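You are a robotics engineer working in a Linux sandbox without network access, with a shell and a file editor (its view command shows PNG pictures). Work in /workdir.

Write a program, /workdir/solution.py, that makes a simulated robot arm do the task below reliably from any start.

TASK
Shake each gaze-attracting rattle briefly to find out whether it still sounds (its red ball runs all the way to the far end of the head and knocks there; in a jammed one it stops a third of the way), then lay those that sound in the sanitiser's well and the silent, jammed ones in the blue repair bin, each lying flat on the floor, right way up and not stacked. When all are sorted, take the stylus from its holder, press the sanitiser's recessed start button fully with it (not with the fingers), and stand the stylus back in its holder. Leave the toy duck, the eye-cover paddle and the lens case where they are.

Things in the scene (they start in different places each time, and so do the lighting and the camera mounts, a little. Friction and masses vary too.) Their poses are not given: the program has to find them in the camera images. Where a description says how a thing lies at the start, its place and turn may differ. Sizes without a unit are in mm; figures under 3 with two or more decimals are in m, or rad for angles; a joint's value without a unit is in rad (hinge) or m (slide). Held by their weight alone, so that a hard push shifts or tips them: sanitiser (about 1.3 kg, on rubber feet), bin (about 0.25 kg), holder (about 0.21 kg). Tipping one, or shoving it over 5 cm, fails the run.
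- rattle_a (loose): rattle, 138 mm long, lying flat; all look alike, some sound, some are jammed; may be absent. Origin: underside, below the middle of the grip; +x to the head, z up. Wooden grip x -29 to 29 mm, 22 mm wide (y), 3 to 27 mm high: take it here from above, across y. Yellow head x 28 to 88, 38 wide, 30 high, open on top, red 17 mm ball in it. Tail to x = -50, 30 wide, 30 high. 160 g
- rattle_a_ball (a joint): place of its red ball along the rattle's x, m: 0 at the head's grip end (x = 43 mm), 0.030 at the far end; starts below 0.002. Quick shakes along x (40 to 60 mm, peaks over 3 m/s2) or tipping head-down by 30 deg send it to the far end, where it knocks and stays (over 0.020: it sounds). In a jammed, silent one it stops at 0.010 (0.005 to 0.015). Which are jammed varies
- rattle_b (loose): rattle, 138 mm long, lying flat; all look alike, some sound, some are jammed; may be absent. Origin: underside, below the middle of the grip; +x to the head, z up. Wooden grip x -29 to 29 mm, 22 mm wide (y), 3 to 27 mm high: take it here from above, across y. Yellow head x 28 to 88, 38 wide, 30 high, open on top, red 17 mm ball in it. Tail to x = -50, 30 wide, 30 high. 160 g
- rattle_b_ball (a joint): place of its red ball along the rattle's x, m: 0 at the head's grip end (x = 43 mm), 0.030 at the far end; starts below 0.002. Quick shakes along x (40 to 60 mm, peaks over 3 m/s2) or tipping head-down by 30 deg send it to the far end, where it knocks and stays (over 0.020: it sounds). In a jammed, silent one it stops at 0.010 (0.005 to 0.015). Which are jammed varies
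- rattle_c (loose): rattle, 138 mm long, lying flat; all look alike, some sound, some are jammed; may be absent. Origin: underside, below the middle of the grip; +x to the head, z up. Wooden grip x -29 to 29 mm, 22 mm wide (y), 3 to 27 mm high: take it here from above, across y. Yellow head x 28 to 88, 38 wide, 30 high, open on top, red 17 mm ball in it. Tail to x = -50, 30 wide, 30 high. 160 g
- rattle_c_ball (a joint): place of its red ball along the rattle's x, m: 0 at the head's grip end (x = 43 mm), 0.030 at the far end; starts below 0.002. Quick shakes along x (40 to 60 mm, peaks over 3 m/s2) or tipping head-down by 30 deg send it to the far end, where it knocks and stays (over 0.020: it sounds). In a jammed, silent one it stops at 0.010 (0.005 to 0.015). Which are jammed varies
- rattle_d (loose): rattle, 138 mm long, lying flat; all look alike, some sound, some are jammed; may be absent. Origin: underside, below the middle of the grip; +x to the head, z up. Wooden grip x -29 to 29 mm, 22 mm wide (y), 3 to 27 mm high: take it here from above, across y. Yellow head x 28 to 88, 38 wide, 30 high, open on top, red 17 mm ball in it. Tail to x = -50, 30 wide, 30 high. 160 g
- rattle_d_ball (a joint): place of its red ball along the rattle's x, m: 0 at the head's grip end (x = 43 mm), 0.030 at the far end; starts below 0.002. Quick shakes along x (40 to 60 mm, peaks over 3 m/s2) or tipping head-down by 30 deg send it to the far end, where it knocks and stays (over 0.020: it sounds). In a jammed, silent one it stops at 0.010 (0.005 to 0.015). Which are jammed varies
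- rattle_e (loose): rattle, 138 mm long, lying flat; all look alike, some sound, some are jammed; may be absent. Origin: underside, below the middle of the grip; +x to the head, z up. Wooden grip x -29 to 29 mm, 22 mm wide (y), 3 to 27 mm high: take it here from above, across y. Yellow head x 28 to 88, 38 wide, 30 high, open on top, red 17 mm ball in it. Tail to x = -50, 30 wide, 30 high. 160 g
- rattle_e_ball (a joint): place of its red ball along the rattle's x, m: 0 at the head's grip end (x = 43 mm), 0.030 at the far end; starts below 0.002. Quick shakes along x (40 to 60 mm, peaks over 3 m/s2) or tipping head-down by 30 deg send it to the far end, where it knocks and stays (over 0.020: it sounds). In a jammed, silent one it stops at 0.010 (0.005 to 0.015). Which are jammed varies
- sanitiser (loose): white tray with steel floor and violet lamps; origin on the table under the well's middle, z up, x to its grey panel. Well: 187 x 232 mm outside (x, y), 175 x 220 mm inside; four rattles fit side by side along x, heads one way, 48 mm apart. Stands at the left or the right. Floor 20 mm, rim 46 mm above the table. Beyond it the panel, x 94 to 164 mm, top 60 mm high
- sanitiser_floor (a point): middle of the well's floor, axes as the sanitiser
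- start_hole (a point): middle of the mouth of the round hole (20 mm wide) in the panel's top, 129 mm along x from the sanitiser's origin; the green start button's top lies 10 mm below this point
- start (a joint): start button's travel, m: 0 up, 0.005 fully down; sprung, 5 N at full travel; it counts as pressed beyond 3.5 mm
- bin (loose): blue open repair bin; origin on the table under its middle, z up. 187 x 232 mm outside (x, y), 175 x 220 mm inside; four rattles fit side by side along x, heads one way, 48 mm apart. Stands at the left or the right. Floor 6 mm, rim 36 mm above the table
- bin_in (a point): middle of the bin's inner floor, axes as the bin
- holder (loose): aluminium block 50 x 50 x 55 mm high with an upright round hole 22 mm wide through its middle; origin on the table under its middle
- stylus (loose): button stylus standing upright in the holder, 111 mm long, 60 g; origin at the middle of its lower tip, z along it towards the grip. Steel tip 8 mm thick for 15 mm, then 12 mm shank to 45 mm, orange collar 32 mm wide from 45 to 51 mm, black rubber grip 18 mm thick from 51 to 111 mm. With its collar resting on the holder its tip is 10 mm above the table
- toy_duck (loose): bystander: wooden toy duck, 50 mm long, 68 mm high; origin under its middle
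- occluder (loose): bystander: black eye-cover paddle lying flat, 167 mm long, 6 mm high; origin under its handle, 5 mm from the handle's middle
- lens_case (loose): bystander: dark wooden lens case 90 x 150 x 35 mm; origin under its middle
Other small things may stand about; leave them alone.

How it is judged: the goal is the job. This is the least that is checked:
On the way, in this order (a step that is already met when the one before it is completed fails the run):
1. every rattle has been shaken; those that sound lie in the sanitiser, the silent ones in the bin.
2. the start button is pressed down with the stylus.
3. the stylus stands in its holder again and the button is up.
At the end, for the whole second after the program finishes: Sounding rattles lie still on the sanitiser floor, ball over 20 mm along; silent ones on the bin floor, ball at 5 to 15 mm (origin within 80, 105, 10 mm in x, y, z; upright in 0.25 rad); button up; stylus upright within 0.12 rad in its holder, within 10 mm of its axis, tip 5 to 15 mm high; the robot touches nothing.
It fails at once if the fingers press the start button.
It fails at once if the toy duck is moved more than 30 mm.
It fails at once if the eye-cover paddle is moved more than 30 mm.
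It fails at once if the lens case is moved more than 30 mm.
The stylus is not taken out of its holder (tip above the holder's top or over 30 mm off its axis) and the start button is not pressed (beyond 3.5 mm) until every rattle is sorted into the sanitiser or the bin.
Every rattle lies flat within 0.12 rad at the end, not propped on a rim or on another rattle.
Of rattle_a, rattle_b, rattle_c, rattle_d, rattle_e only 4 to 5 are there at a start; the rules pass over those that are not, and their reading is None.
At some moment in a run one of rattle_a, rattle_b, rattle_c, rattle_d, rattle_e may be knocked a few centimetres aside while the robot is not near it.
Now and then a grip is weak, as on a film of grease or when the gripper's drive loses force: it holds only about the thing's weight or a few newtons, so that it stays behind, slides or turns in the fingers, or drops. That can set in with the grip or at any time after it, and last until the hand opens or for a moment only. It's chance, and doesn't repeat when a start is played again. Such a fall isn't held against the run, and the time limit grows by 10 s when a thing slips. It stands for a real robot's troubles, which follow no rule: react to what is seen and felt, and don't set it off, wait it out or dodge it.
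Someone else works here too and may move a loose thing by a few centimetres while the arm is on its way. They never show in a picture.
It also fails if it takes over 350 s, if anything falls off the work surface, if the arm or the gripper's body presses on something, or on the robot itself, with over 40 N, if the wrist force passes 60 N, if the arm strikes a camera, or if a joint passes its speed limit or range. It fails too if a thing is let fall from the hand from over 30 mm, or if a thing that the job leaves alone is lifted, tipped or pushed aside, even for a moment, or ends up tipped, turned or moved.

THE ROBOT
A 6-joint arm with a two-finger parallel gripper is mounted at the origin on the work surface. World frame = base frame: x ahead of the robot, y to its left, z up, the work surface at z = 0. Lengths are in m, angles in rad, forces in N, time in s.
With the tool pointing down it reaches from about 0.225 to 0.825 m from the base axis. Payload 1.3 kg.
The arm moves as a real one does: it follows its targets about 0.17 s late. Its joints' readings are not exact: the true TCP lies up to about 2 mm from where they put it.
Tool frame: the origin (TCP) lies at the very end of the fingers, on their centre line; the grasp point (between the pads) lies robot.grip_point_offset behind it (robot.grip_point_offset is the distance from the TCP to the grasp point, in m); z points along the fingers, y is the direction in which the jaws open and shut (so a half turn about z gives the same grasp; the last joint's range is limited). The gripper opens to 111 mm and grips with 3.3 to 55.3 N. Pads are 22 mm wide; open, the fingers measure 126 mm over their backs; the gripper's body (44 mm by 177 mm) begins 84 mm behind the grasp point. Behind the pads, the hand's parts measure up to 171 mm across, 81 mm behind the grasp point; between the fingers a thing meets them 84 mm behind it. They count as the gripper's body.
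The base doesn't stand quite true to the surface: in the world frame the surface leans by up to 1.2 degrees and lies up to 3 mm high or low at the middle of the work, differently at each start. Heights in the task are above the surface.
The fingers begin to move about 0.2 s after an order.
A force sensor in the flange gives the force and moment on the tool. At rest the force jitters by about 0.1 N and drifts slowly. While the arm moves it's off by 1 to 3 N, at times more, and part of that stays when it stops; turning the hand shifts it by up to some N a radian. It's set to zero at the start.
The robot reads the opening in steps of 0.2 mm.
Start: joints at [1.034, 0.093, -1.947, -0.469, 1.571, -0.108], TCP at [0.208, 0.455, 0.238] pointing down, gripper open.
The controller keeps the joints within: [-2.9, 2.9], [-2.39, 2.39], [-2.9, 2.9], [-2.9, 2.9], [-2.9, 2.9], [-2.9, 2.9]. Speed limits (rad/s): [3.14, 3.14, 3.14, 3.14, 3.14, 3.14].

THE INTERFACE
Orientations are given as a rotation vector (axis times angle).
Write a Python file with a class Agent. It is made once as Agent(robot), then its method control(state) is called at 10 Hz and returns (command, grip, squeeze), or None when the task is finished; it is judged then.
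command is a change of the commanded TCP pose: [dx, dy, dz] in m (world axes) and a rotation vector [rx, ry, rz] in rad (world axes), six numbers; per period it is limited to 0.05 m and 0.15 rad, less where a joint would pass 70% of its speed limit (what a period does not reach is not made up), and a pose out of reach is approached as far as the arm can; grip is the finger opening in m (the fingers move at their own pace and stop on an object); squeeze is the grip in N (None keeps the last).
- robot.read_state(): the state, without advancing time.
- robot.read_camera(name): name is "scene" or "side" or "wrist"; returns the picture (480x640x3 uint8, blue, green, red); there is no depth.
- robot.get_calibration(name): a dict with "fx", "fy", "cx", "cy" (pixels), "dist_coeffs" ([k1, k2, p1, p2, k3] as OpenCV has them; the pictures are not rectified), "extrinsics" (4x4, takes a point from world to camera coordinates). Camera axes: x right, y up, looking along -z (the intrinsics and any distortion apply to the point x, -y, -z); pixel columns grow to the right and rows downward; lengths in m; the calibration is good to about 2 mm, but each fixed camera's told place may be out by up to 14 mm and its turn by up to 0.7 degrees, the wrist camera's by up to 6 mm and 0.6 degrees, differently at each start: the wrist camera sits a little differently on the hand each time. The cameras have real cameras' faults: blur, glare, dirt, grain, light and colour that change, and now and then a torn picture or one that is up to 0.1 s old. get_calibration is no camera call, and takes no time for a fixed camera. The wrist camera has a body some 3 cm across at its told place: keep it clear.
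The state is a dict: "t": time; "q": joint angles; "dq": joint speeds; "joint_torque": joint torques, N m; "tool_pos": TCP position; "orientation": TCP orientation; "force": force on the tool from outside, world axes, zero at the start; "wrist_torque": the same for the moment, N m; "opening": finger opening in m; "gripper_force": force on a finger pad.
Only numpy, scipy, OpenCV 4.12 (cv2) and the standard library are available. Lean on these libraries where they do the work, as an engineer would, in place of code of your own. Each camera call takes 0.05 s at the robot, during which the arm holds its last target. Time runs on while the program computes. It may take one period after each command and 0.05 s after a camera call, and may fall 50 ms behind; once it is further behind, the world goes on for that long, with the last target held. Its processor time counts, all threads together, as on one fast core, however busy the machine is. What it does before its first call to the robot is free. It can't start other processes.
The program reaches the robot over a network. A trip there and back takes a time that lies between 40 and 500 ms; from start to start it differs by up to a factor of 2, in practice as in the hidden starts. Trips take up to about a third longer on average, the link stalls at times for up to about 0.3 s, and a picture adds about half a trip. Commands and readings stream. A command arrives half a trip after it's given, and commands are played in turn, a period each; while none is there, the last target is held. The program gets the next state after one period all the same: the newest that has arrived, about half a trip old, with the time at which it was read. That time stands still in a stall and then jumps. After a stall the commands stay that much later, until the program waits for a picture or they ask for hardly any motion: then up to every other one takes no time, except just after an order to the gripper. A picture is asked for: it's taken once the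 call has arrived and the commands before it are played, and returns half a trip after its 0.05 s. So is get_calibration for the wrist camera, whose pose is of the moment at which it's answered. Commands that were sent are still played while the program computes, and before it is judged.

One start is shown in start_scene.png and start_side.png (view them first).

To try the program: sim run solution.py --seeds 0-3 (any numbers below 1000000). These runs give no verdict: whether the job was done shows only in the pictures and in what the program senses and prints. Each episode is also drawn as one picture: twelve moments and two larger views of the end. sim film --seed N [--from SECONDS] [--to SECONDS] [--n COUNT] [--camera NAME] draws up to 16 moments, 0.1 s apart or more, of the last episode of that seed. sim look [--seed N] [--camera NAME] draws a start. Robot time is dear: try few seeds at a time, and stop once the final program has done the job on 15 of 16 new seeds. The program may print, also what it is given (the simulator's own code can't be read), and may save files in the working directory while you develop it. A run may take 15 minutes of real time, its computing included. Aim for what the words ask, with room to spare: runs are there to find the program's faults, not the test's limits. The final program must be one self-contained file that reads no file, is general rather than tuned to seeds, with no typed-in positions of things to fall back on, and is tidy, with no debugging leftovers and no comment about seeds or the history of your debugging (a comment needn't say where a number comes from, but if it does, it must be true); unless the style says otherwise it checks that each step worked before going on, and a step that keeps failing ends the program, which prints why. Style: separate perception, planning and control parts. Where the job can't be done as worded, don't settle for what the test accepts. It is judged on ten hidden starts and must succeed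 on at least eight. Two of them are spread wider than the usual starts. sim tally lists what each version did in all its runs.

View /workdir/start_scene.png

View /workdir/start_side.png

```bash
cd /workdir; ls -la; sim --help; sim run --help; sim film --help; sim look --help; nproc; python3 -V; python3 -c "import scipy,numpy;print(scipy.__version__,numpy.__version__)"
```

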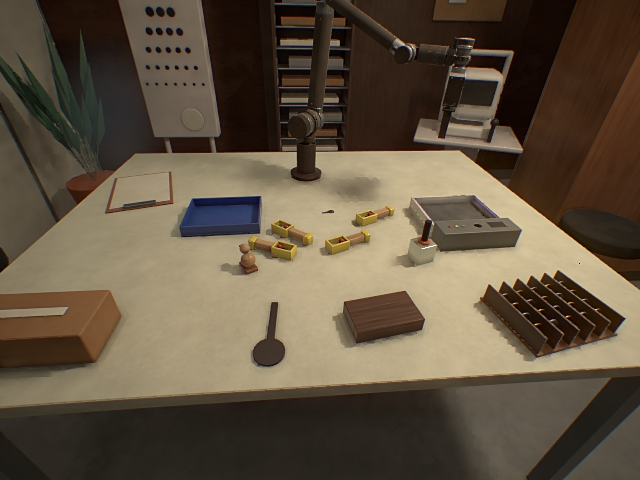

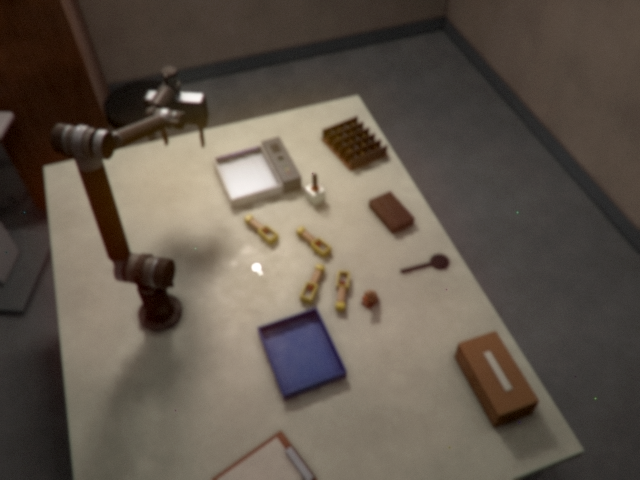

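```text
total 712
drwxr-xr-x  3 agent agent   4096 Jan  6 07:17 .
drwxr-xr-x 23 root  root    4096 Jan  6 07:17 ..
drwxr-xr-x  2 agent agent   4096 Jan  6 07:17 pics
-rw-r--r--  1 agent agent 333055 Jan  1  1970 start_scene.png
-rw-r--r--  1 agent agent 378882 Jan  1  1970 start_side.png
usage: sim [-h] {run,look,film,tally} ...

positional arguments:
  {run,look,film,tally}

options:
  -h, --help            show this help message and exit
usage: sim run [-h] [--seeds SEEDS] [--film] program

positional arguments:
  program

options:
  -h, --help     show this help message and exit
  --seeds SEEDS
  --film
usage: sim film [-h] [--seed SEED] [--from START] [--to STOP] [--n N]
                [--camera CAMERA]

options:
  -h, --help       show this help message and exit
  --seed SEED
  --from START
  --to STOP
  --n N
  --camera CAMERA
usage: sim look [-h] [--seed SEED] [--camera CAMERA]

options:
  -h, --help       show this help message and exit
  --seed SEED
  --camera CAMERA
4
Python 3.13.15
1.16.1 2.3.5
```

```bash
cd /workdir; for s in 0 1 2 3 4 5; do sim look --seed $s; done; sim look --seed 0 --camera wrist; ls pics; sim tally
```

```text
picture: /workdir/pics/look_1.png
picture: /workdir/pics/look_2.png
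picture: /workdir/pics/look_3.png
picture: /workdir/pics/look_4.png
picture: /workdir/pics/look_5.png
picture: /workdir/pics/look_6.png
picture: /workdir/pics/look_7.png
look_1.png
look_2.png
look_3.png
look_4.png
look_5.png
look_6.png
look_7.png
no runs yet
```

```bash
cd /workdir; python3 -c "
import cv2,numpy as np
im=[cv2.imread(f'pics/look_{i}.png') for i in range(1,8)]
print([i.shape for i in im])
cv2.imwrite('m.png',np.vstack([np.hstack(im[0:3]),np.hstack(im[3:6])]))"
```

View /workdir/m.png

View /workdir/pics/look_7.png

```text
[(480, 640, 3), (480, 640, 3), (480, 640, 3), (480, 640, 3), (480, 640, 3), (480, 640, 3), (480, 640, 3)]
```

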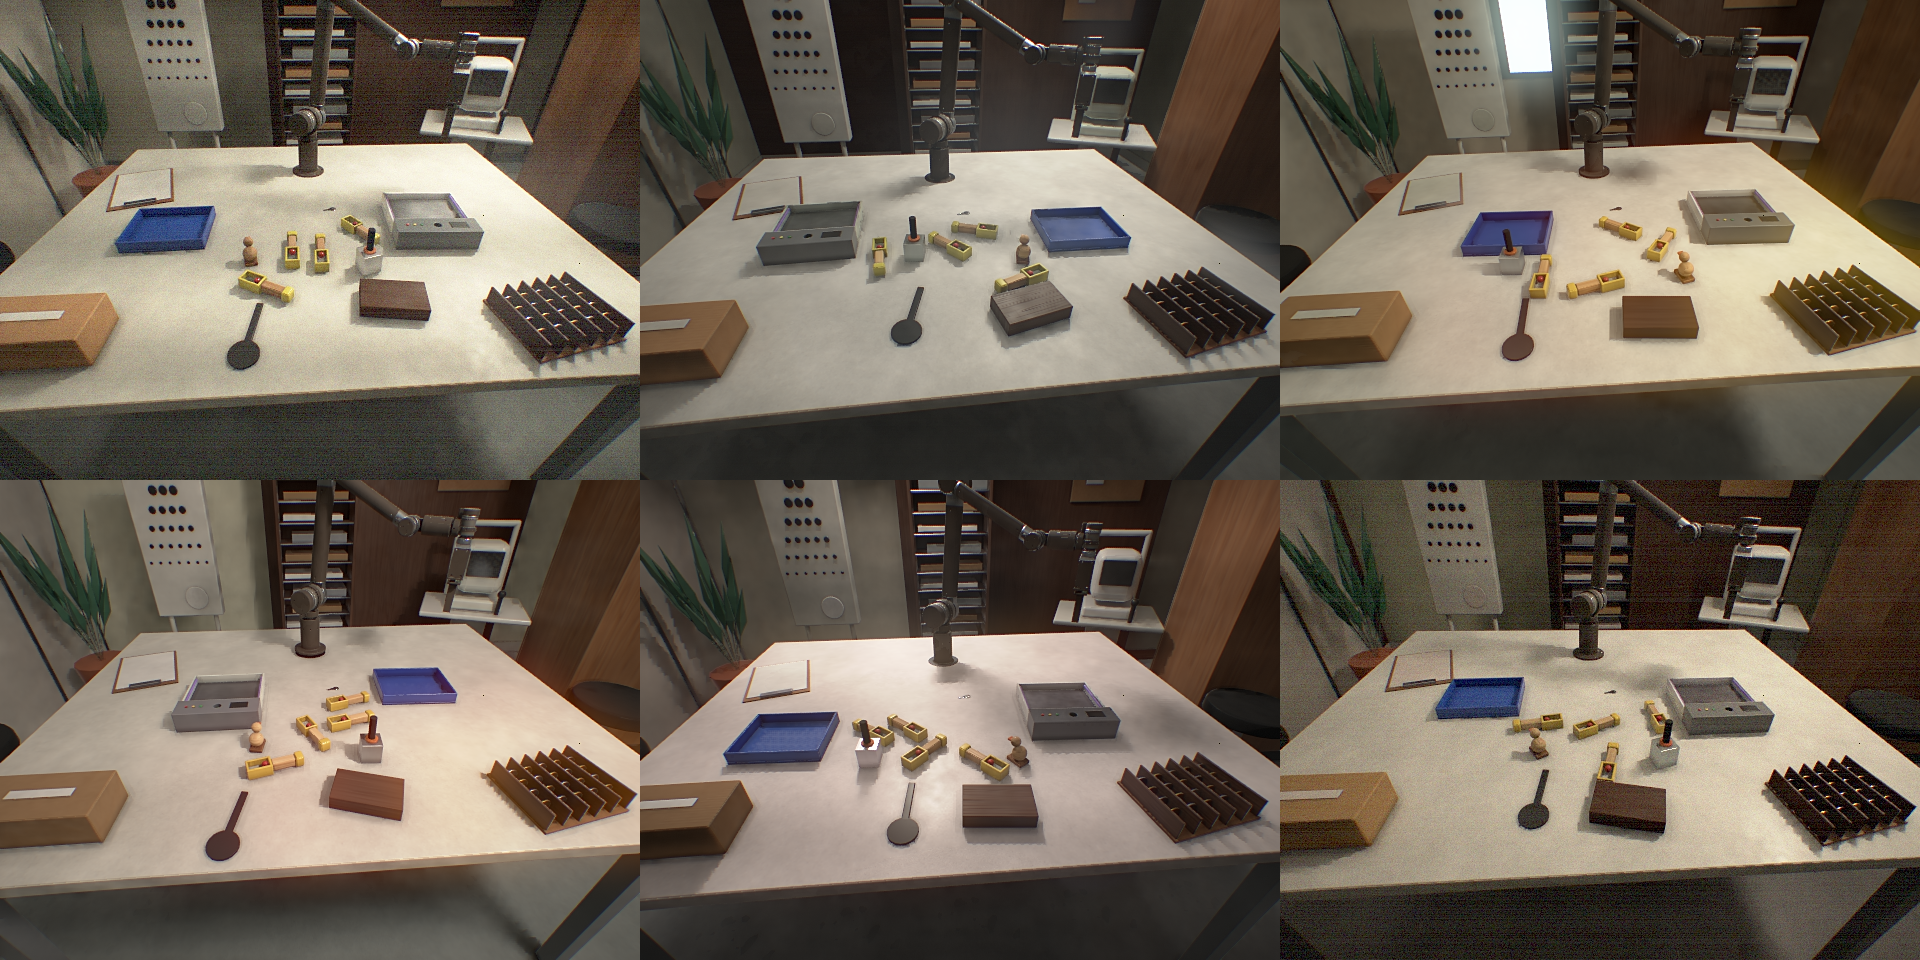

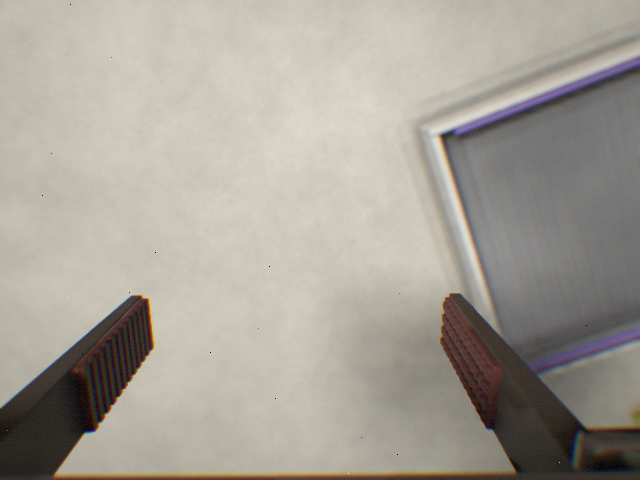

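```bash
cd /workdir; mkdir -p dev data; cat > dev/p0.py <<'E'
import numpy as np, time
from scipy.spatial.transform import Rotation as R
np.set_printoptions(precision=4,suppress=True,linewidth=150)
class Agent:
    def __init__(s,robot):
        s.r=robot; s.n=0
        print([a for a in dir(robot) if not a.startswith('_')], robot.grip_point_offset)
        st=robot.read_state(); print(st)
        for c in ['scene','side','wrist']:
            k=robot.get_calibration(c); print(c,k); print(np.linalg.inv(k['extrinsics']))
        T=np.eye(4);T[:3,:3]=R.from_rotvec(st['orientation']).as_matrix();T[:3,3]=st['tool_pos']
        print(T); print(np.linalg.inv(T)@np.linalg.inv(k['extrinsics']))
    def control(s,st):
        s.n+=1; print(st['t'],st['tool_pos'],st['q'])
        if s.n>3: return None
        return np.zeros(6),0.11,None
E
sim run dev/p0.py --seeds 0
```

```text
seed 0: ran (1.77 s)
  peaks (forces smoothed over 0.04 s; joint_speed as a share of its limit): {'wrist_N': 1.91, 'joint_speed': 0.02}
  printed:
    ['IKError', 'get_calibration', 'grip_point_offset', 'read_camera', 'read_state'] 0.0115
    {'t': 0.0, 'q': array([ 1.0364,  0.1039, -1.9538, -0.4597,  1.5731, -0.1076]), 'dq': array([ 0.0052, -0.0391,  0.0495, -0.0631, -0.0156, -0.0007]), 'joint_torque': array([ -0.0384, -10.6738,   8.0346,  -1.8265,  -0.0024,   0.0041]), 'tool_pos': array([0.2043, 0.4517, 0.2285]), 'orientation': array([ 2.6328,  1.6949, -0.0398]), 'force': array([0., 0., 0.]), 'wrist_torque': array([-0.    , -0.0004,  0.0003]), 'gripper_force': 0.0, 'opening': 0.111054}
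    scene {'fx': 328.79999999999995, 'fy': 328.79999999999995, 'cx': 319.5, 'cy': 239.5, 'dist_coeffs': array([-0.0076,  0.0103,  0.    ,  0.    ,  0.    ]), 'extrinsics': array([[ 0.0669,  0.9975,  0.0218, -0.0514],
           [-0.5735,  0.0206,  0.819 ,  0.2648],
           [ 0.8165, -0.0673,  0.5734, -1.3655],
           [ 0.    ,  0.    ,  0.    ,  1.    ]])}
    [[ 0.0669 -0.5735  0.8165  1.2702]
     [ 0.9975  0.0206 -0.0673 -0.0461]
     [ 0.0218  0.819   0.5734  0.5673]
     [ 0.      0.      0.      1.    ]]
    side {'fx': 605.0666666666666, 'fy': 605.0666666666666, 'cx': 336.3, 'cy': 253.76666666666665, 'dist_coeffs': array([-0.0024,  0.    ,  0.    ,  0.    ,  0.    ]), 'extrinsics': array([[ 0.9444, -0.3288, -0.0061, -0.5331],
           [ 0.2525,  0.7132,  0.6539, -0.1883],
           [-0.2106, -0.619 ,  0.7566, -1.8111],
           [ 0.    ,  0.    ,  0.    ,  1.    ]])}
    [[ 0.9444  0.2525 -0.2106  0.1695]
     [-0.3288  0.7132 -0.619  -1.1621]
     [-0.0061  0.6539  0.7566  1.4901]
     [ 0.      0.      0.      1.    ]]
    wrist {'fx': 460.33, 'fy': 460.23, 'cx': 321.54, 'cy': 236.64, 'dist_coeffs': array([ 0.007 , -0.0472, -0.0008,  0.0008,  0.0321]), 'extrinsics': array([[ 0.9097, -0.4153, -0.0047, -0.0089],
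           [ 0.3966,  0.8721, -0.2868, -0.4376],
           [ 0.1232,  0.259 ,  0.958 , -0.5406],
           [ 0.    ,  0.    ,  0.    ,  1.    ]])}
    [[ 0.9097  0.3966  0.1232  0.2482]
     [-0.4153  0.8721  0.259   0.518 ]
     [-0.0047 -0.2868  0.958   0.3923]
     [ 0.      0.      0.      1.    ]]
    [[ 0.4138  0.9102 -0.0159  0.2043]
     [ 0.91   -0.414  -0.0223  0.4517]
     [-0.0268 -0.0052 -0.9996  0.2285]
     [ 0.      0.      0.      1.    ]]
    [[-0.0014  0.9654  0.2609  0.0741]
     [ 1.      0.0014 -0.0001  0.0117]
     [-0.0005  0.2609 -0.9654 -0.1659]
     [ 0.      0.      0.      1.    ]]
    0.0417 [0.2044 0.452  0.229 ] [ 1.0366  0.1036 -1.9533 -0.4603  1.5732 -0.1076]
    0.1417 [0.2043 0.4516 0.2284] [ 1.0365  0.1041 -1.9539 -0.4595  1.5729 -0.1076]
    0.2333 [0.2037 0.4509 0.227 ] [ 1.0367  0.1051 -1.9553 -0.4578  1.573  -0.1076]
    0.3417 [0.2041 0.4516 0.2284] [ 1.0368  0.104  -1.9539 -0.4595  1.5728 -0.1076]
seed 0 drawn, picture: /workdir/pics/film_1_0.png
1 run
```

```bash
cd /workdir; cat > dev/base.py <<'E'
import numpy as np, time, cv2, pickle, os
from scipy.spatial.transform import Rotation as R
np.set_printoptions(precision=4,suppress=True,linewidth=170)
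def down(yaw): return R.from_euler('z',yaw)*R.from_euler('x',np.pi)
class Base:
    def __init__(s,robot):
        s.r=robot; s.g=s.run(); s.grip=0.111; s.sq=None; s.p=None; s.log=[]; s.shots=[]
    def control(s,st):
        s.st=st
        if s.p is None: s.p=st['tool_pos'].copy(); s.R=R.from_rotvec(st['orientation'])
        try: c=next(s.g)
        except StopIteration:
            k=s.r.get_calibration('scene'); tag='%05d'%(abs(k['extrinsics'][:3,3].sum())*1e7%100000)
            pickle.dump(dict(log=s.log,shots=s.shots),open(f'/workdir/data/{s.name}_{tag}.pkl','wb')); print(tag); return None
        s.log.append((st,s.p.copy(),s.R.as_rotvec()))
        return c,s.grip,s.sq
    def step(s,p,r):
        c=np.r_[p-s.p,(r*s.R.inv()).as_rotvec()]; s.p=np.array(p,float); s.R=r; return c
    def wait(s,n):
        for _ in range(n): yield np.zeros(6)
    def move(s,p,r,v=0.3,w=1.0):
        p=np.array(p,float);p0=s.p.copy();r0=s.R;d=(r*r0.inv()).as_rotvec()
        n=int(np.ceil(10*max(1.5*np.linalg.norm(p-p0)/v,1.5*np.linalg.norm(d)/w,0.5)))
        for i in range(1,n+1):
            u=i/n;u=u*u*(3-2*u); yield s.step(p0+u*(p-p0),R.from_rotvec(u*d)*r0)
    def shot(s,name='wrist'):
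        im=s.r.read_camera(name); k=s.r.get_calibration(name); st=s.r.read_state()
        s.shots.append((name,im,k,st)); return im,k,st
E
cat dev/base.py > dev/p1.py; cat >> dev/p1.py <<'E'
class Agent(Base):
    name='p1'
    def run(s):
        yield from s.wait(8)
        s.shot(); s.shot('scene'); s.shot('side')
        for x,y,z,yaw in [(0.33,0.30,0.36,0.3),(0.42,0.0,0.36,0),(0.33,-0.30,0.36,-0.3),(0.5,-0.1,0.2,1.5),(0.5,0.1,0.2,-1.2)]:
            yield from s.move((x,y,z),down(yaw)); yield from s.wait(8); s.shot()
            print(s.st['t'],s.p,s.st['tool_pos']-s.p,(R.from_rotvec(s.st['orientation'])*s.R.inv()).as_rotvec(),s.st['q'],s.st['force'])
        s.grip=0.022; yield from s.wait(15); s.shot()
        d=s.R.apply([1,0,0]); p0=s.p.copy()
        for k in [1,0,-1,0]*3: yield s.step(p0+d*0.025*k,s.R)
        yield from s.wait(10)
        for k in [0.5,1,1,0,-1,-1,0,1,1,0,-1,-1,0,1,1,0,-1,-1,-0.5,0]: yield s.step(p0+d*0.028*k,s.R)
        yield from s.wait(10)
E
sim run dev/p1.py --seeds 0-1
```

```text
seed 0: ran (26.24 s)
  peaks (forces smoothed over 0.04 s; joint_speed as a share of its limit): {'wrist_N': 5.16, 'joint_speed': 0.36}
  printed:
    3.4417 [0.33 0.3  0.36] [0.0036 0.0029 0.0098] [ 0.0033 -0.0264 -0.0034] [ 0.6241 -0.1273 -1.7675 -0.0928  1.558   0.3274] [ 4.5754 -3.2641 -0.9681]
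    6.0917 [0.42 0.   0.36] [0.0035 0.0035 0.0099] [-0.0036 -0.0268 -0.0019] [-0.1187 -0.1981 -1.8258 -0.084   1.5704 -0.1168] [ 5.2695 -4.9635 -1.0124]
    8.7333 [ 0.33 -0.3   0.36] [0.0035 0.003  0.01  ] [-0.0131 -0.0238 -0.0019] [-0.8528 -0.1401 -1.7789 -0.0936  1.58   -0.5507] [ 5.3441 -7.2318 -0.1266]
    12.475 [ 0.5 -0.1  0.2] [0.0036 0.0038 0.0099] [ 0.0264 -0.0069 -0.0006] [-0.3057  0.158  -1.9674 -0.5533  1.5981 -1.8052] [-3.5904  0.5395 -0.2365]
    17.6333 [0.5 0.1 0.2] [0.0036 0.0032 0.01  ] [-0.0266 -0.0049 -0.0023] [ 0.1093  0.1627 -1.9631 -0.5571  1.5439  1.3116] [  2.2816 -13.6191  -1.0966]
    21112
seed 1: ran (26.21 s)
  peaks (forces smoothed over 0.04 s; joint_speed as a share of its limit): {'wrist_N': 4.56, 'joint_speed': 0.38}
  printed:
    3.4333 [0.33 0.3  0.36] [0.0023 0.0042 0.0099] [ 0.0006 -0.0272  0.0021] [ 0.6296 -0.1269 -1.7665 -0.0912  1.5553  0.3273] [-4.2955 -0.3982 -0.8084]
    6.125 [0.42 0.   0.36] [0.0031 0.0025 0.01  ] [-0.0087 -0.0265 -0.0015] [-0.1185 -0.1989 -1.8264 -0.084   1.5653 -0.1171] [-5.9708  0.0132 -0.612 ]
    8.7667 [ 0.33 -0.3   0.36] [0.0033 0.0034 0.0101] [-0.0158 -0.0231  0.0007] [-0.8515 -0.1417 -1.7807 -0.0953  1.5778 -0.5521] [-6.5517  0.9629 -0.3954]
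    12.5083 [ 0.5 -0.1  0.2] [0.0032 0.0033 0.01  ] [ 0.0263 -0.0099  0.0001] [-0.3073  0.1562 -1.9709 -0.5578  1.5989 -1.8074] [ 0.8639  0.9933 -0.1231]
    17.6583 [0.5 0.1 0.2] [0.0032 0.0034 0.0101] [-0.0276 -0.0022 -0.0004] [ 0.1101  0.1628 -1.9613 -0.5524  1.5431  1.3105] [-7.7465  4.8637 -0.8711]
    44072
seed 0 drawn, picture: /workdir/pics/film_3_0.png
seed 1 drawn, picture: /workdir/pics/film_3_1.png
2 run
```

```bash
cd /workdir; cat > dev/a1.py <<'E'
import pickle,sys,numpy as np,cv2
from scipy.spatial.transform import Rotation as R
np.set_printoptions(precision=4,suppress=True,linewidth=170)
ims=[]
for f in ['21112','44072']:
    d=pickle.load(open(f'data/p1_{f}.pkl','rb'))
    for n,im,k,st in d['shots']:
        if n!='wrist': continue
        T=np.eye(4);T[:3,:3]=R.from_rotvec(st['orientation']).as_matrix();T[:3,3]=st['tool_pos']
        X=np.linalg.inv(T)@np.linalg.inv(k['extrinsics']); print(st['t'],X[:3,3],R.from_matrix(X[:3,:3]).as_rotvec(),st['opening'],k['fx'],k['cx']); ims.append(im)
for st,p,r in d['log'][:10]+d['log'][-78:]: print('%.3f'%st['t'],p,st['tool_pos'],st['force'],'%.4f'%st['opening'])
cv2.imwrite('m.png',np.vstack([np.hstack(ims[1:4]),np.hstack(ims[4:7]),np.hstack(ims[8:11]),np.hstack(ims[11:14])]))
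E
python3 dev/a1.py
```

View /workdir/m.png

```text
1.0333 [ 0.074   0.0118 -0.1653] [2.0779 2.0812 0.2775] 0.111054 460.33 321.54
3.6917 [ 0.074   0.0118 -0.1653] [2.0779 2.0812 0.2775] 0.111054 460.33 321.54
6.3333 [ 0.074   0.0118 -0.1653] [2.0779 2.0812 0.2775] 0.111054 460.33 321.54
8.9833 [ 0.074   0.0118 -0.1653] [2.0779 2.0812 0.2775] 0.111054 460.33 321.54
12.7333 [ 0.074   0.0118 -0.1653] [2.0779 2.0812 0.2775] 0.111054 460.33 321.54
17.8917 [ 0.074   0.0118 -0.1653] [2.0779 2.0812 0.2775] 0.111054 460.33 321.54
19.6417 [ 0.074   0.0118 -0.1653] [2.0779 2.0812 0.2775] 0.022077 460.33 321.54
1.0167 [ 0.074   0.0118 -0.1651] [2.0777 2.0809 0.2781] 0.111054 460.33 321.54
3.725 [ 0.074   0.0118 -0.1653] [2.0779 2.0812 0.2775] 0.111054 460.33 321.54
6.375 [ 0.074   0.0118 -0.1653] [2.0779 2.0812 0.2775] 0.111054 460.33 321.54
9.0083 [ 0.074   0.0118 -0.1653] [2.0779 2.0812 0.2775] 0.111054 460.33 321.54
12.7583 [ 0.074   0.0118 -0.1653] [2.0779 2.0812 0.2775] 0.111054 460.33 321.54
17.9083 [ 0.074   0.0118 -0.1653] [2.0779 2.0812 0.2775] 0.111054 460.33 321.54
19.6333 [ 0.074   0.0118 -0.1653] [2.0779 2.0812 0.2775] 0.022077 460.33 321.54
0.000 [0.2047 0.4515 0.2284] [0.2047 0.4515 0.2284] [0. 0. 0.] 0.1111
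0.067 [0.2047 0.4515 0.2284] [0.2043 0.4512 0.2278] [ 0.0035  0.1344 -0.8347] 0.1111
0.167 [0.2047 0.4515 0.2284] [0.2048 0.4519 0.2291] [-0.0364  1.4371  1.5519] 0.1111
0.267 [0.2047 0.4515 0.2284] [0.2043 0.4509 0.2274] [ 0.0128  0.7329 -1.876 ] 0.1111
0.367 [0.2047 0.4515 0.2284] [0.2042 0.4509 0.2273] [ 0.1383 -0.0047 -1.9764] 0.1111
0.467 [0.2047 0.4515 0.2284] [0.2046 0.4518 0.2288] [0.2017 0.989  1.0991] 0.1111
0.567 [0.2047 0.4515 0.2284] [0.2044 0.4512 0.2279] [ 0.6311  0.3096 -0.1229] 0.1111
0.667 [0.2047 0.4515 0.2284] [0.2042 0.4508 0.2272] [ 0.0961  0.624  -2.0101] 0.1111
0.767 [0.2068 0.4489 0.2306] [0.2045 0.4516 0.2284] [-0.0219  0.9305 -0.1149] 0.1111
1.442 [0.2126 0.4418 0.2368] [0.2044 0.4514 0.2281] [ 0.1742  0.4088 -0.2254] 0.1111
16.567 [0.5    0.0986 0.2   ] [0.5034 0.0965 0.2106] [-8.261   3.5079 -1.2065] 0.1111
16.667 [0.5    0.0996 0.2   ] [0.5034 0.0996 0.2106] [-8.2257  3.5928 -0.4936] 0.1111
16.767 [0.5 0.1 0.2] [0.5033 0.1021 0.2106] [-7.4794  3.8546 -1.0134] 0.1111
16.867 [0.5 0.1 0.2] [0.5033 0.1037 0.2105] [-6.9952  4.7745 -0.9645] 0.1111
16.967 [0.5 0.1 0.2] [0.5032 0.1042 0.2103] [-7.8146  4.0056 -0.4446] 0.1111
17.067 [0.5 0.1 0.2] [0.5032 0.1043 0.2102] [-7.8495  4.2685 -0.7677] 0.1111
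17.167 [0.5 0.1 0.2] [0.5032 0.104  0.2102] [-7.8863  4.531  -0.299 ] 0.1111
17.258 [0.5 0.1 0.2] [0.5032 0.1038 0.2101] [-7.984   4.6917 -0.4856] 0.1111
17.367 [0.5 0.1 0.2] [0.5032 0.1036 0.2101] [-7.1579  4.6862 -0.9045] 0.1111
17.467 [0.5 0.1 0.2] [0.5032 0.1035 0.2101] [-7.5199  4.968  -0.5732] 0.1111
17.567 [0.5 0.1 0.2] [0.5032 0.1035 0.2101] [-7.5277  4.8283 -0.3822] 0.1111
17.658 [0.5 0.1 0.2] [0.5032 0.1034 0.2101] [-7.7465  4.8637 -0.8711] 0.1111
18.008 [0.5 0.1 0.2] [0.5032 0.1034 0.2101] [-7.5279  5.287  -0.5259] 0.1111
18.108 [0.5 0.1 0.2] [0.5032 0.1033 0.2101] [-7.3917  5.2106 -0.449 ] 0.1111
18.208 [0.5 0.1 0.2] [0.5032 0.1033 0.2101] [-7.7829  5.0382 -0.8168] 0.1093
18.300 [0.5 0.1 0.2] [0.5032 0.1033 0.2101] [-7.5109  4.8906 -0.4962] 0.0975
18.408 [0.5 0.1 0.2] [0.5032 0.1033 0.2101] [-7.6269  4.5379 -0.2944] 0.0807
18.508 [0.5 0.1 0.2] [0.5032 0.1033 0.2101] [-7.8356  4.553  -0.3755] 0.0649
18.608 [0.5 0.1 0.2] [0.5032 0.1033 0.2101] [-7.6237  4.8239 -0.6465] 0.0491
18.708 [0.5 0.1 0.2] [0.5032 0.1033 0.2101] [-7.8134  4.3977 -0.4615] 0.0330
18.808 [0.5 0.1 0.2] [0.5032 0.1033 0.2101] [-7.5657  4.5708 -0.604 ] 0.0234
18.908 [0.5 0.1 0.2] [0.5032 0.1033 0.2101] [-7.5792  4.3618 -0.6676] 0.0221
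19.008 [0.5 0.1 0.2] [0.5032 0.1033 0.2101] [-7.7436  4.2805 -0.2531] 0.0221
19.100 [0.5 0.1 0.2] [0.5032 0.1033 0.2101] [-7.5873  4.7572 -0.6003] 0.0221
19.208 [0.5 0.1 0.2] [0.5032 0.1033 0.2101] [-7.7247  4.4801 -0.672 ] 0.0221
19.300 [0.5 0.1 0.2] [0.5032 0.1033 0.2101] [-7.8233  4.3436 -0.5227] 0.0221
19.408 [0.5091 0.0767 0.2   ] [0.5032 0.1033 0.2101] [-7.4419  4.558  -0.5134] 0.0221
19.733 [0.5 0.1 0.2] [0.5032 0.1033 0.2101] [-7.7323  4.1692 -0.4435] 0.0221
19.825 [0.4909 0.1233 0.2   ] [0.5038 0.1034 0.2101] [-7.7237  3.9321 -0.5968] 0.0221
19.933 [0.5 0.1 0.2] [0.5076 0.0927 0.2102] [-7.1804  4.685  -0.7395] 0.0221
20.025 [0.5091 0.0767 0.2   ] [0.507  0.0952 0.2102] [-7.6208  3.4671 -0.7673] 0.0221
20.133 [0.5 0.1 0.2] [0.5018 0.119  0.2098] [-9.6164  9.5002 -0.3958] 0.0221
20.225 [0.4909 0.1233 0.2   ] [0.504  0.1083 0.2096] [-7.2372  5.7104 -0.3042] 0.0221
20.333 [0.5 0.1 0.2] [0.5069 0.0928 0.2095] [-7.8787  5.3831 -1.4969] 0.0221
20.433 [0.5091 0.0767 0.2   ] [0.5061 0.0972 0.2099] [-5.7608  4.7081 -1.5113] 0.0221
20.533 [0.5 0.1 0.2] [0.5004 0.1166 0.21  ] [-7.1901  6.3747 -0.082 ] 0.0221
20.633 [0.4909 0.1233 0.2   ] [0.5023 0.1072 0.2099] [-7.7431  4.2143 -0.7846] 0.0221
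20.733 [0.5 0.1 0.2] [0.5054 0.0916 0.21  ] [-7.7262  4.4454 -0.6465] 0.0221
20.833 [0.5 0.1 0.2] [0.5042 0.0982 0.21  ] [-7.1832  3.9122 -0.6483] 0.0221
20.933 [0.5 0.1 0.2] [0.5005 0.1158 0.2102] [-7.0678  4.6685 -0.5403] 0.0221
21.033 [0.5 0.1 0.2] [0.5019 0.1086 0.21  ] [-8.2762  5.1387 -1.399 ] 0.0221
21.133 [0.5 0.1 0.2] [0.5029 0.1043 0.2101] [-7.9462  5.0103 -1.3585] 0.0221
21.233 [0.5 0.1 0.2] [0.5024 0.1069 0.2102] [-7.4331  5.0163 -0.6047] 0.0221
21.333 [0.5 0.1 0.2] [0.5023 0.1073 0.21  ] [-7.582   5.0272 -0.5058] 0.0221
21.433 [0.5 0.1 0.2] [0.5028 0.1049 0.2101] [-7.9241  4.9148 -0.2951] 0.0221
21.533 [0.5 0.1 0.2] [0.503  0.1041 0.2101] [-7.7837  5.4425 -0.086 ] 0.0221
21.633 [0.5 0.1 0.2] [0.5031 0.1035 0.2101] [-7.1612  5.035  -0.186 ] 0.0221
21.733 [0.5 0.1 0.2] [0.5031 0.1033 0.2101] [-7.4865  4.9296 -0.2505] 0.0221
21.833 [0.5051 0.087  0.2   ] [0.5032 0.1032 0.2101] [-7.4476  5.4186  0.0561] 0.0221
21.925 [0.5101 0.0739 0.2   ] [0.5032 0.1031 0.2101] [-7.7873  4.9782 -0.7023] 0.0221
22.033 [0.5101 0.0739 0.2   ] [0.5032 0.1029 0.2101] [-7.6797  6.6657 -1.095 ] 0.0221
22.133 [0.5 0.1 0.2] [0.5051 0.0931 0.2101] [-8.0651  5.31   -1.4226] 0.0221
22.225 [0.4899 0.1261 0.2   ] [0.5088 0.0832 0.2101] [-6.754   4.7682 -0.4504] 0.0221
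22.333 [0.4899 0.1261 0.2   ] [0.5113 0.0715 0.2105] [-6.5666 -1.971  -0.1822] 0.0221
22.433 [0.5 0.1 0.2] [0.5081 0.0936 0.2104] [-7.3829  4.1874 -0.5715] 0.0221
22.533 [0.5101 0.0739 0.2   ] [0.5016 0.1164 0.2098] [-7.496   5.4279 -1.3059] 0.0221
22.633 [0.5101 0.0739 0.2   ] [0.4984 0.1235 0.2096] [-8.1709  5.5221 -0.5595] 0.0221
22.733 [0.5 0.1 0.2] [0.5016 0.1106 0.2096] [-6.9616  4.9812 -0.854 ] 0.0221
22.825 [0.4899 0.1261 0.2   ] [0.5066 0.0884 0.2098] [-6.4761  5.2006 -0.3005] 0.0221
22.933 [0.4899 0.1261 0.2   ] [0.5094 0.0798 0.2104] [-6.4851  3.799   0.1697] 0.0221
23.033 [0.5 0.1 0.2] [0.5067 0.0944 0.2101] [-7.9157  4.0071 -0.9001] 0.0221
23.133 [0.5101 0.0739 0.2   ] [0.5006 0.1182 0.2102] [-7.7786  4.4728 -1.4259] 0.0221
23.233 [0.5101 0.0739 0.2   ] [0.4975 0.1258 0.2098] [-8.2588  6.595  -0.6528] 0.0221
23.333 [0.5 0.1 0.2] [0.5009 0.1125 0.2099] [-8.3663  9.1253  0.0994] 0.0221
23.433 [0.4899 0.1261 0.2   ] [0.5065 0.0898 0.2098] [-7.1307  6.0932 -0.8893] 0.0221
23.533 [0.4899 0.1261 0.2   ] [0.5092 0.0801 0.2105] [-6.6304  3.136  -0.9949] 0.0221
23.633 [0.4949 0.113  0.2   ] [0.5065 0.0947 0.2102] [-7.8357  3.661  -0.9896] 0.0221
23.733 [0.5 0.1 0.2] [0.5005 0.1183 0.2102] [-7.9317  4.2328 -1.4078] 0.0221
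23.833 [0.5 0.1 0.2] [0.4966 0.1275 0.2098] [-7.322   5.5543 -0.2848] 0.0221
23.925 [0.5 0.1 0.2] [0.4984 0.1189 0.2098] [-7.4757  5.1517 -0.9562] 0.0221
24.033 [0.5 0.1 0.2] [0.5002 0.1114 0.2097] [-6.6667  4.965  -1.2461] 0.0221
24.133 [0.5 0.1 0.2] [0.5023 0.1019 0.2098] [-8.4227  5.235  -0.2112] 0.0221
24.225 [0.5 0.1 0.2] [0.5024 0.1025 0.2098] [-7.7587  4.8778 -0.428 ] 0.0221
24.333 [0.5 0.1 0.2] [0.5018 0.1047 0.2097] [-7.1871  4.1198 -0.4999] 0.0221
24.433 [0.5 0.1 0.2] [0.5013 0.1068 0.2097] [-8.4316  5.7736 -0.9237] 0.0221
24.533 [0.5 0.1 0.2] [0.5018 0.1048 0.2098] [-7.2115  5.0974 -0.7751] 0.0221
24.633 [0.5 0.1 0.2] [0.5018 0.1048 0.2098] [-6.6501  4.9151 -0.716 ] 0.0221
24.733 [0.5 0.1 0.2] [0.5019 0.1041 0.2098] [-7.2231  5.1475 -0.7844] 0.0221
```

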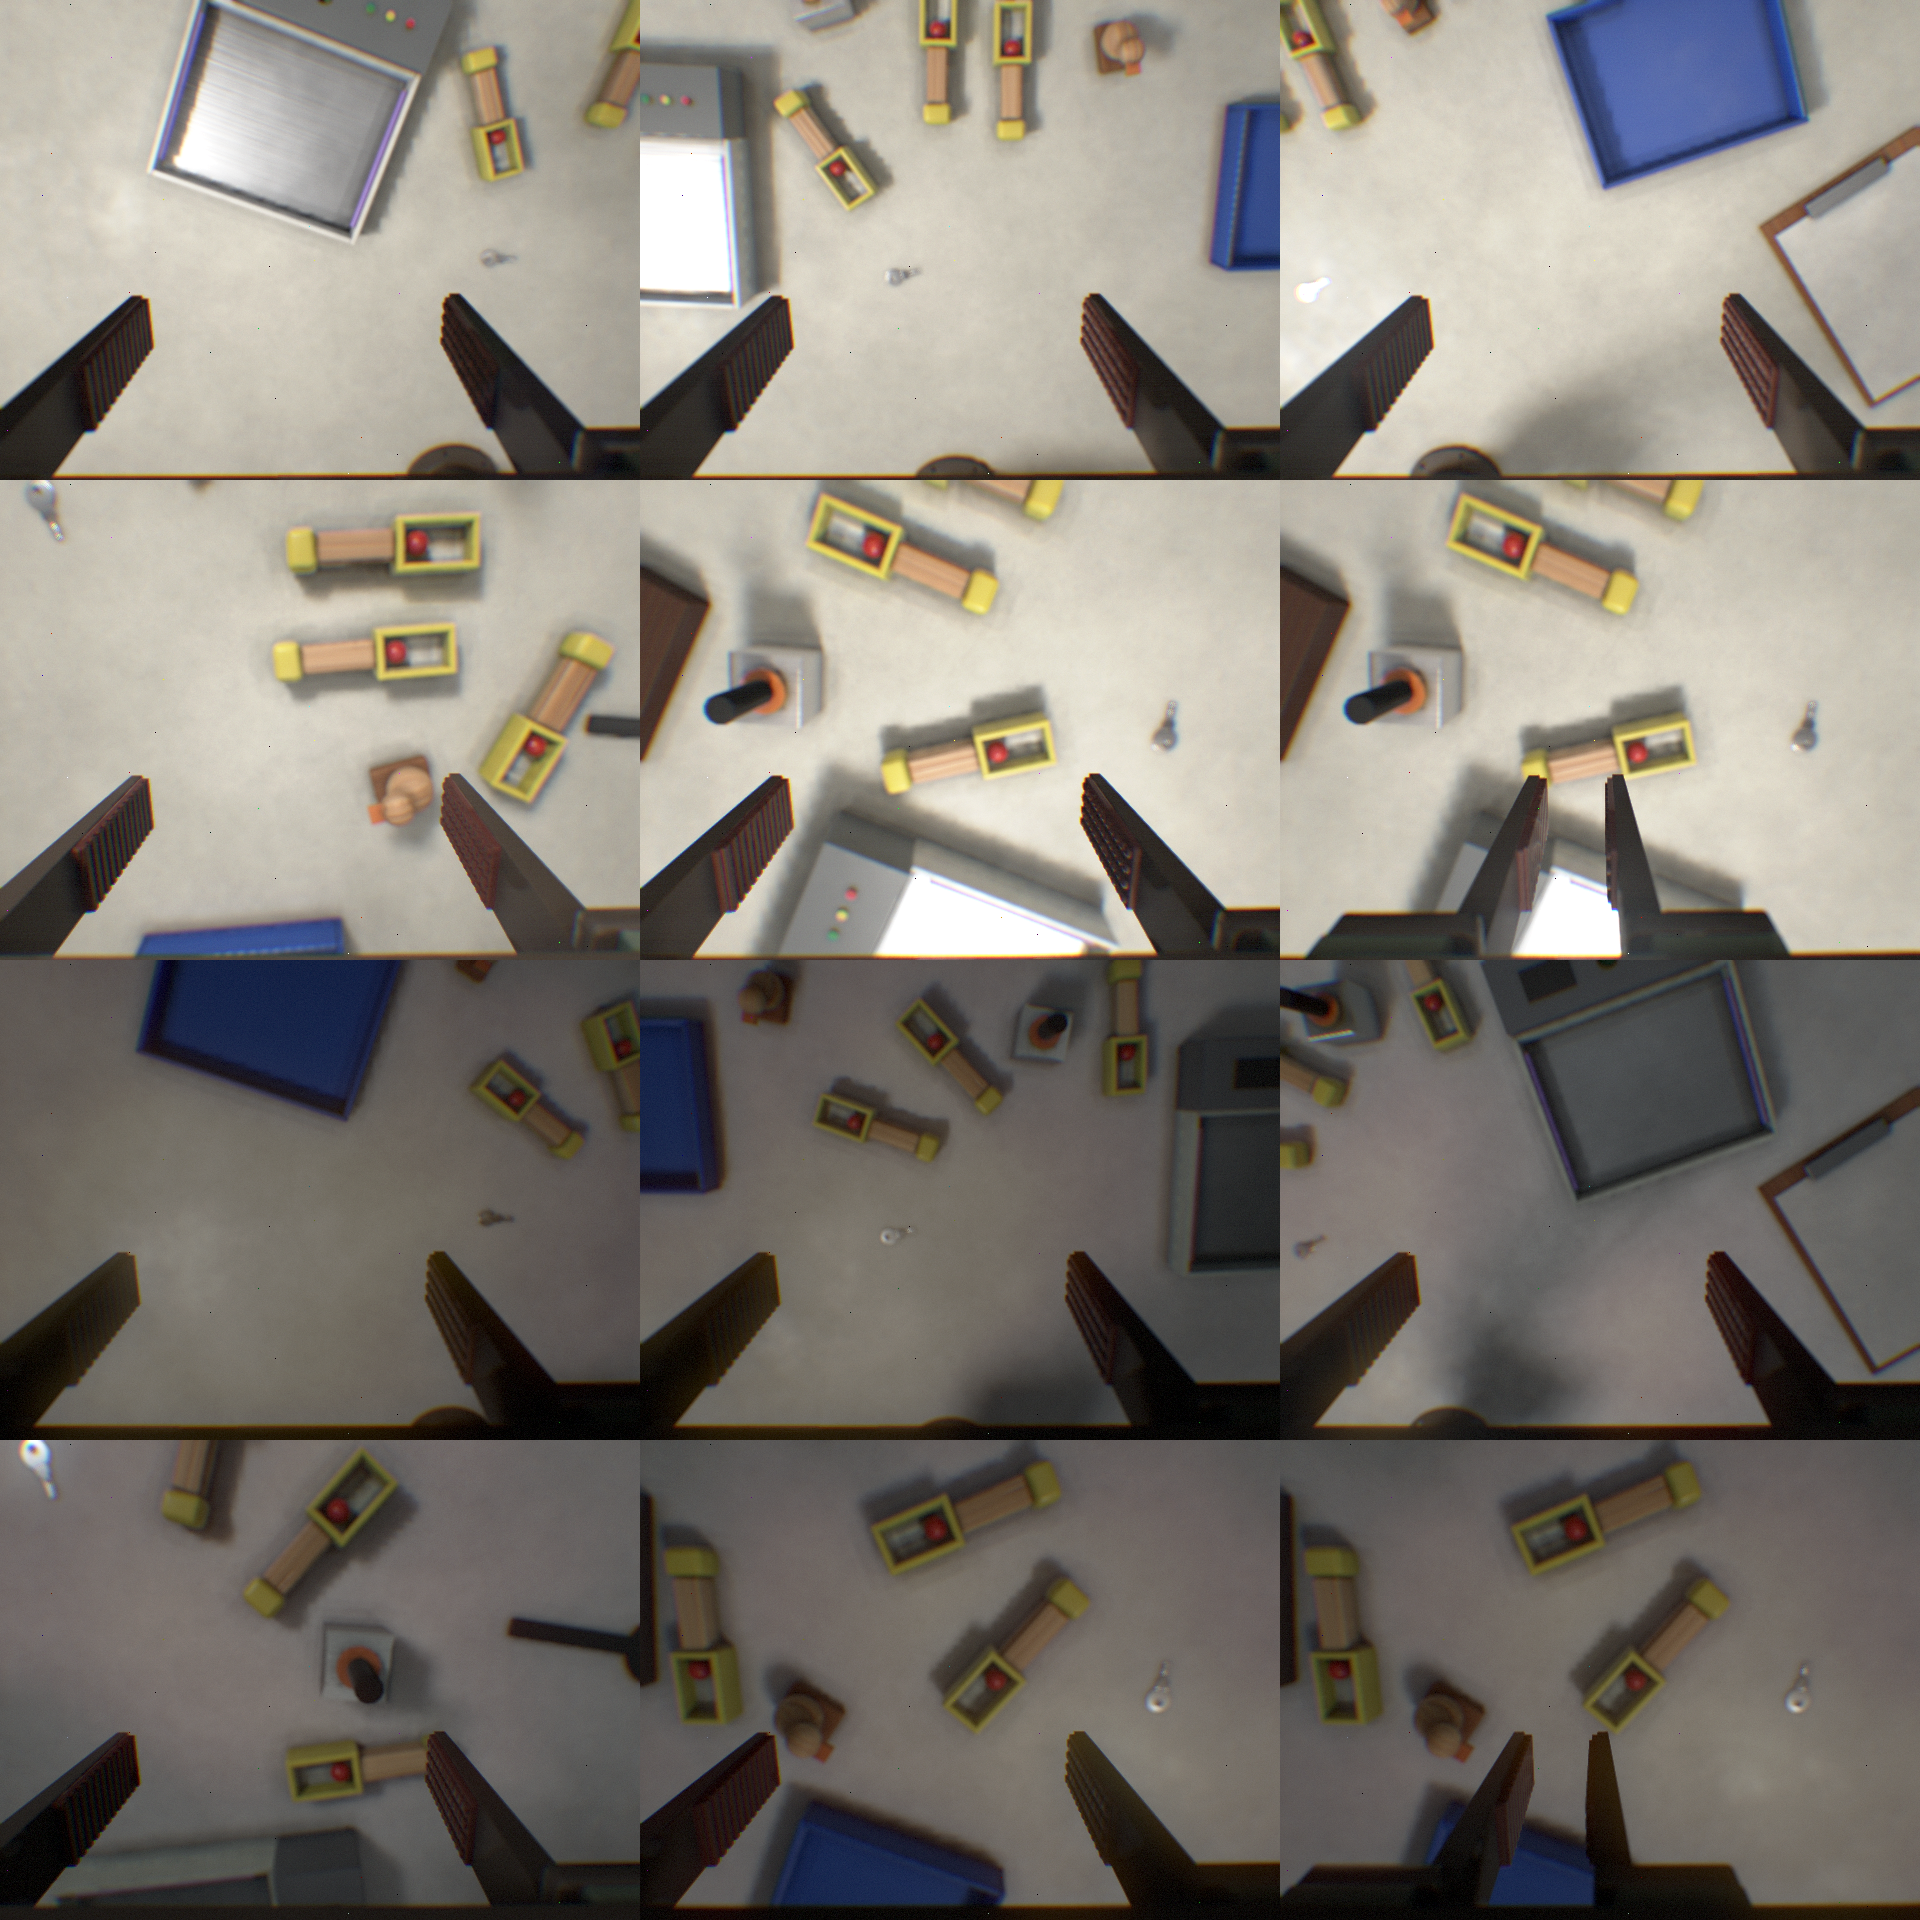

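```bash
cd /workdir; cat > dev/a2.py <<'E'
import pickle,sys,numpy as np,cv2
from scipy.spatial.transform import Rotation as R
from scipy.optimize import least_squares
np.set_printoptions(precision=4,suppress=True,linewidth=170)
d=pickle.load(open('data/p1_21112.pkl','rb'))
W=[s for s in d['shots'] if s[0]=='wrist']
g=lambda im:(255*(im/255.)**0.6).astype(np.uint8)
a=cv2.resize(g(W[4][1])[270:480],None,fx=3,fy=3,interpolation=cv2.INTER_CUBIC)
b=cv2.resize(g(W[6][1])[270:480],None,fx=3,fy=3,interpolation=cv2.INTER_CUBIC)
cv2.imwrite('m.png',np.vstack([a,b]))
q=np.array([l[0]['q'] for l in d['log']]);P=np.array([l[0]['tool_pos'] for l in d['log']]);Z=R.from_rotvec([l[0]['orientation'] for l in d['log']]).apply([0,0,1])
def fk(x):
    a2=q[:,1];a3=a2-q[:,2];a4=a3+q[:,3]
    r=x[0]+x[1]*np.sin(a2)+x[2]*np.sin(a3)+x[3]*np.sin(a4);z=x[4]+x[1]*np.cos(a2)+x[2]*np.cos(a3)+x[3]*np.cos(a4)
    c,s=np.cos(q[:,0]),np.sin(q[:,0])
    return (np.c_[r*c-x[5]*s,r*s+x[5]*c,z]+x[6]*Z-P).ravel()
r=least_squares(fk,[0,.4,.3,.1,.1,.05,.2]);print(r.x,np.abs(r.fun).max())
E
python3 dev/a2.py
```

View /workdir/m.png

```text
[0.     0.4106 0.3373 0.1582 0.206  0.0537 0.2238] 5.279127135437989e-11
```

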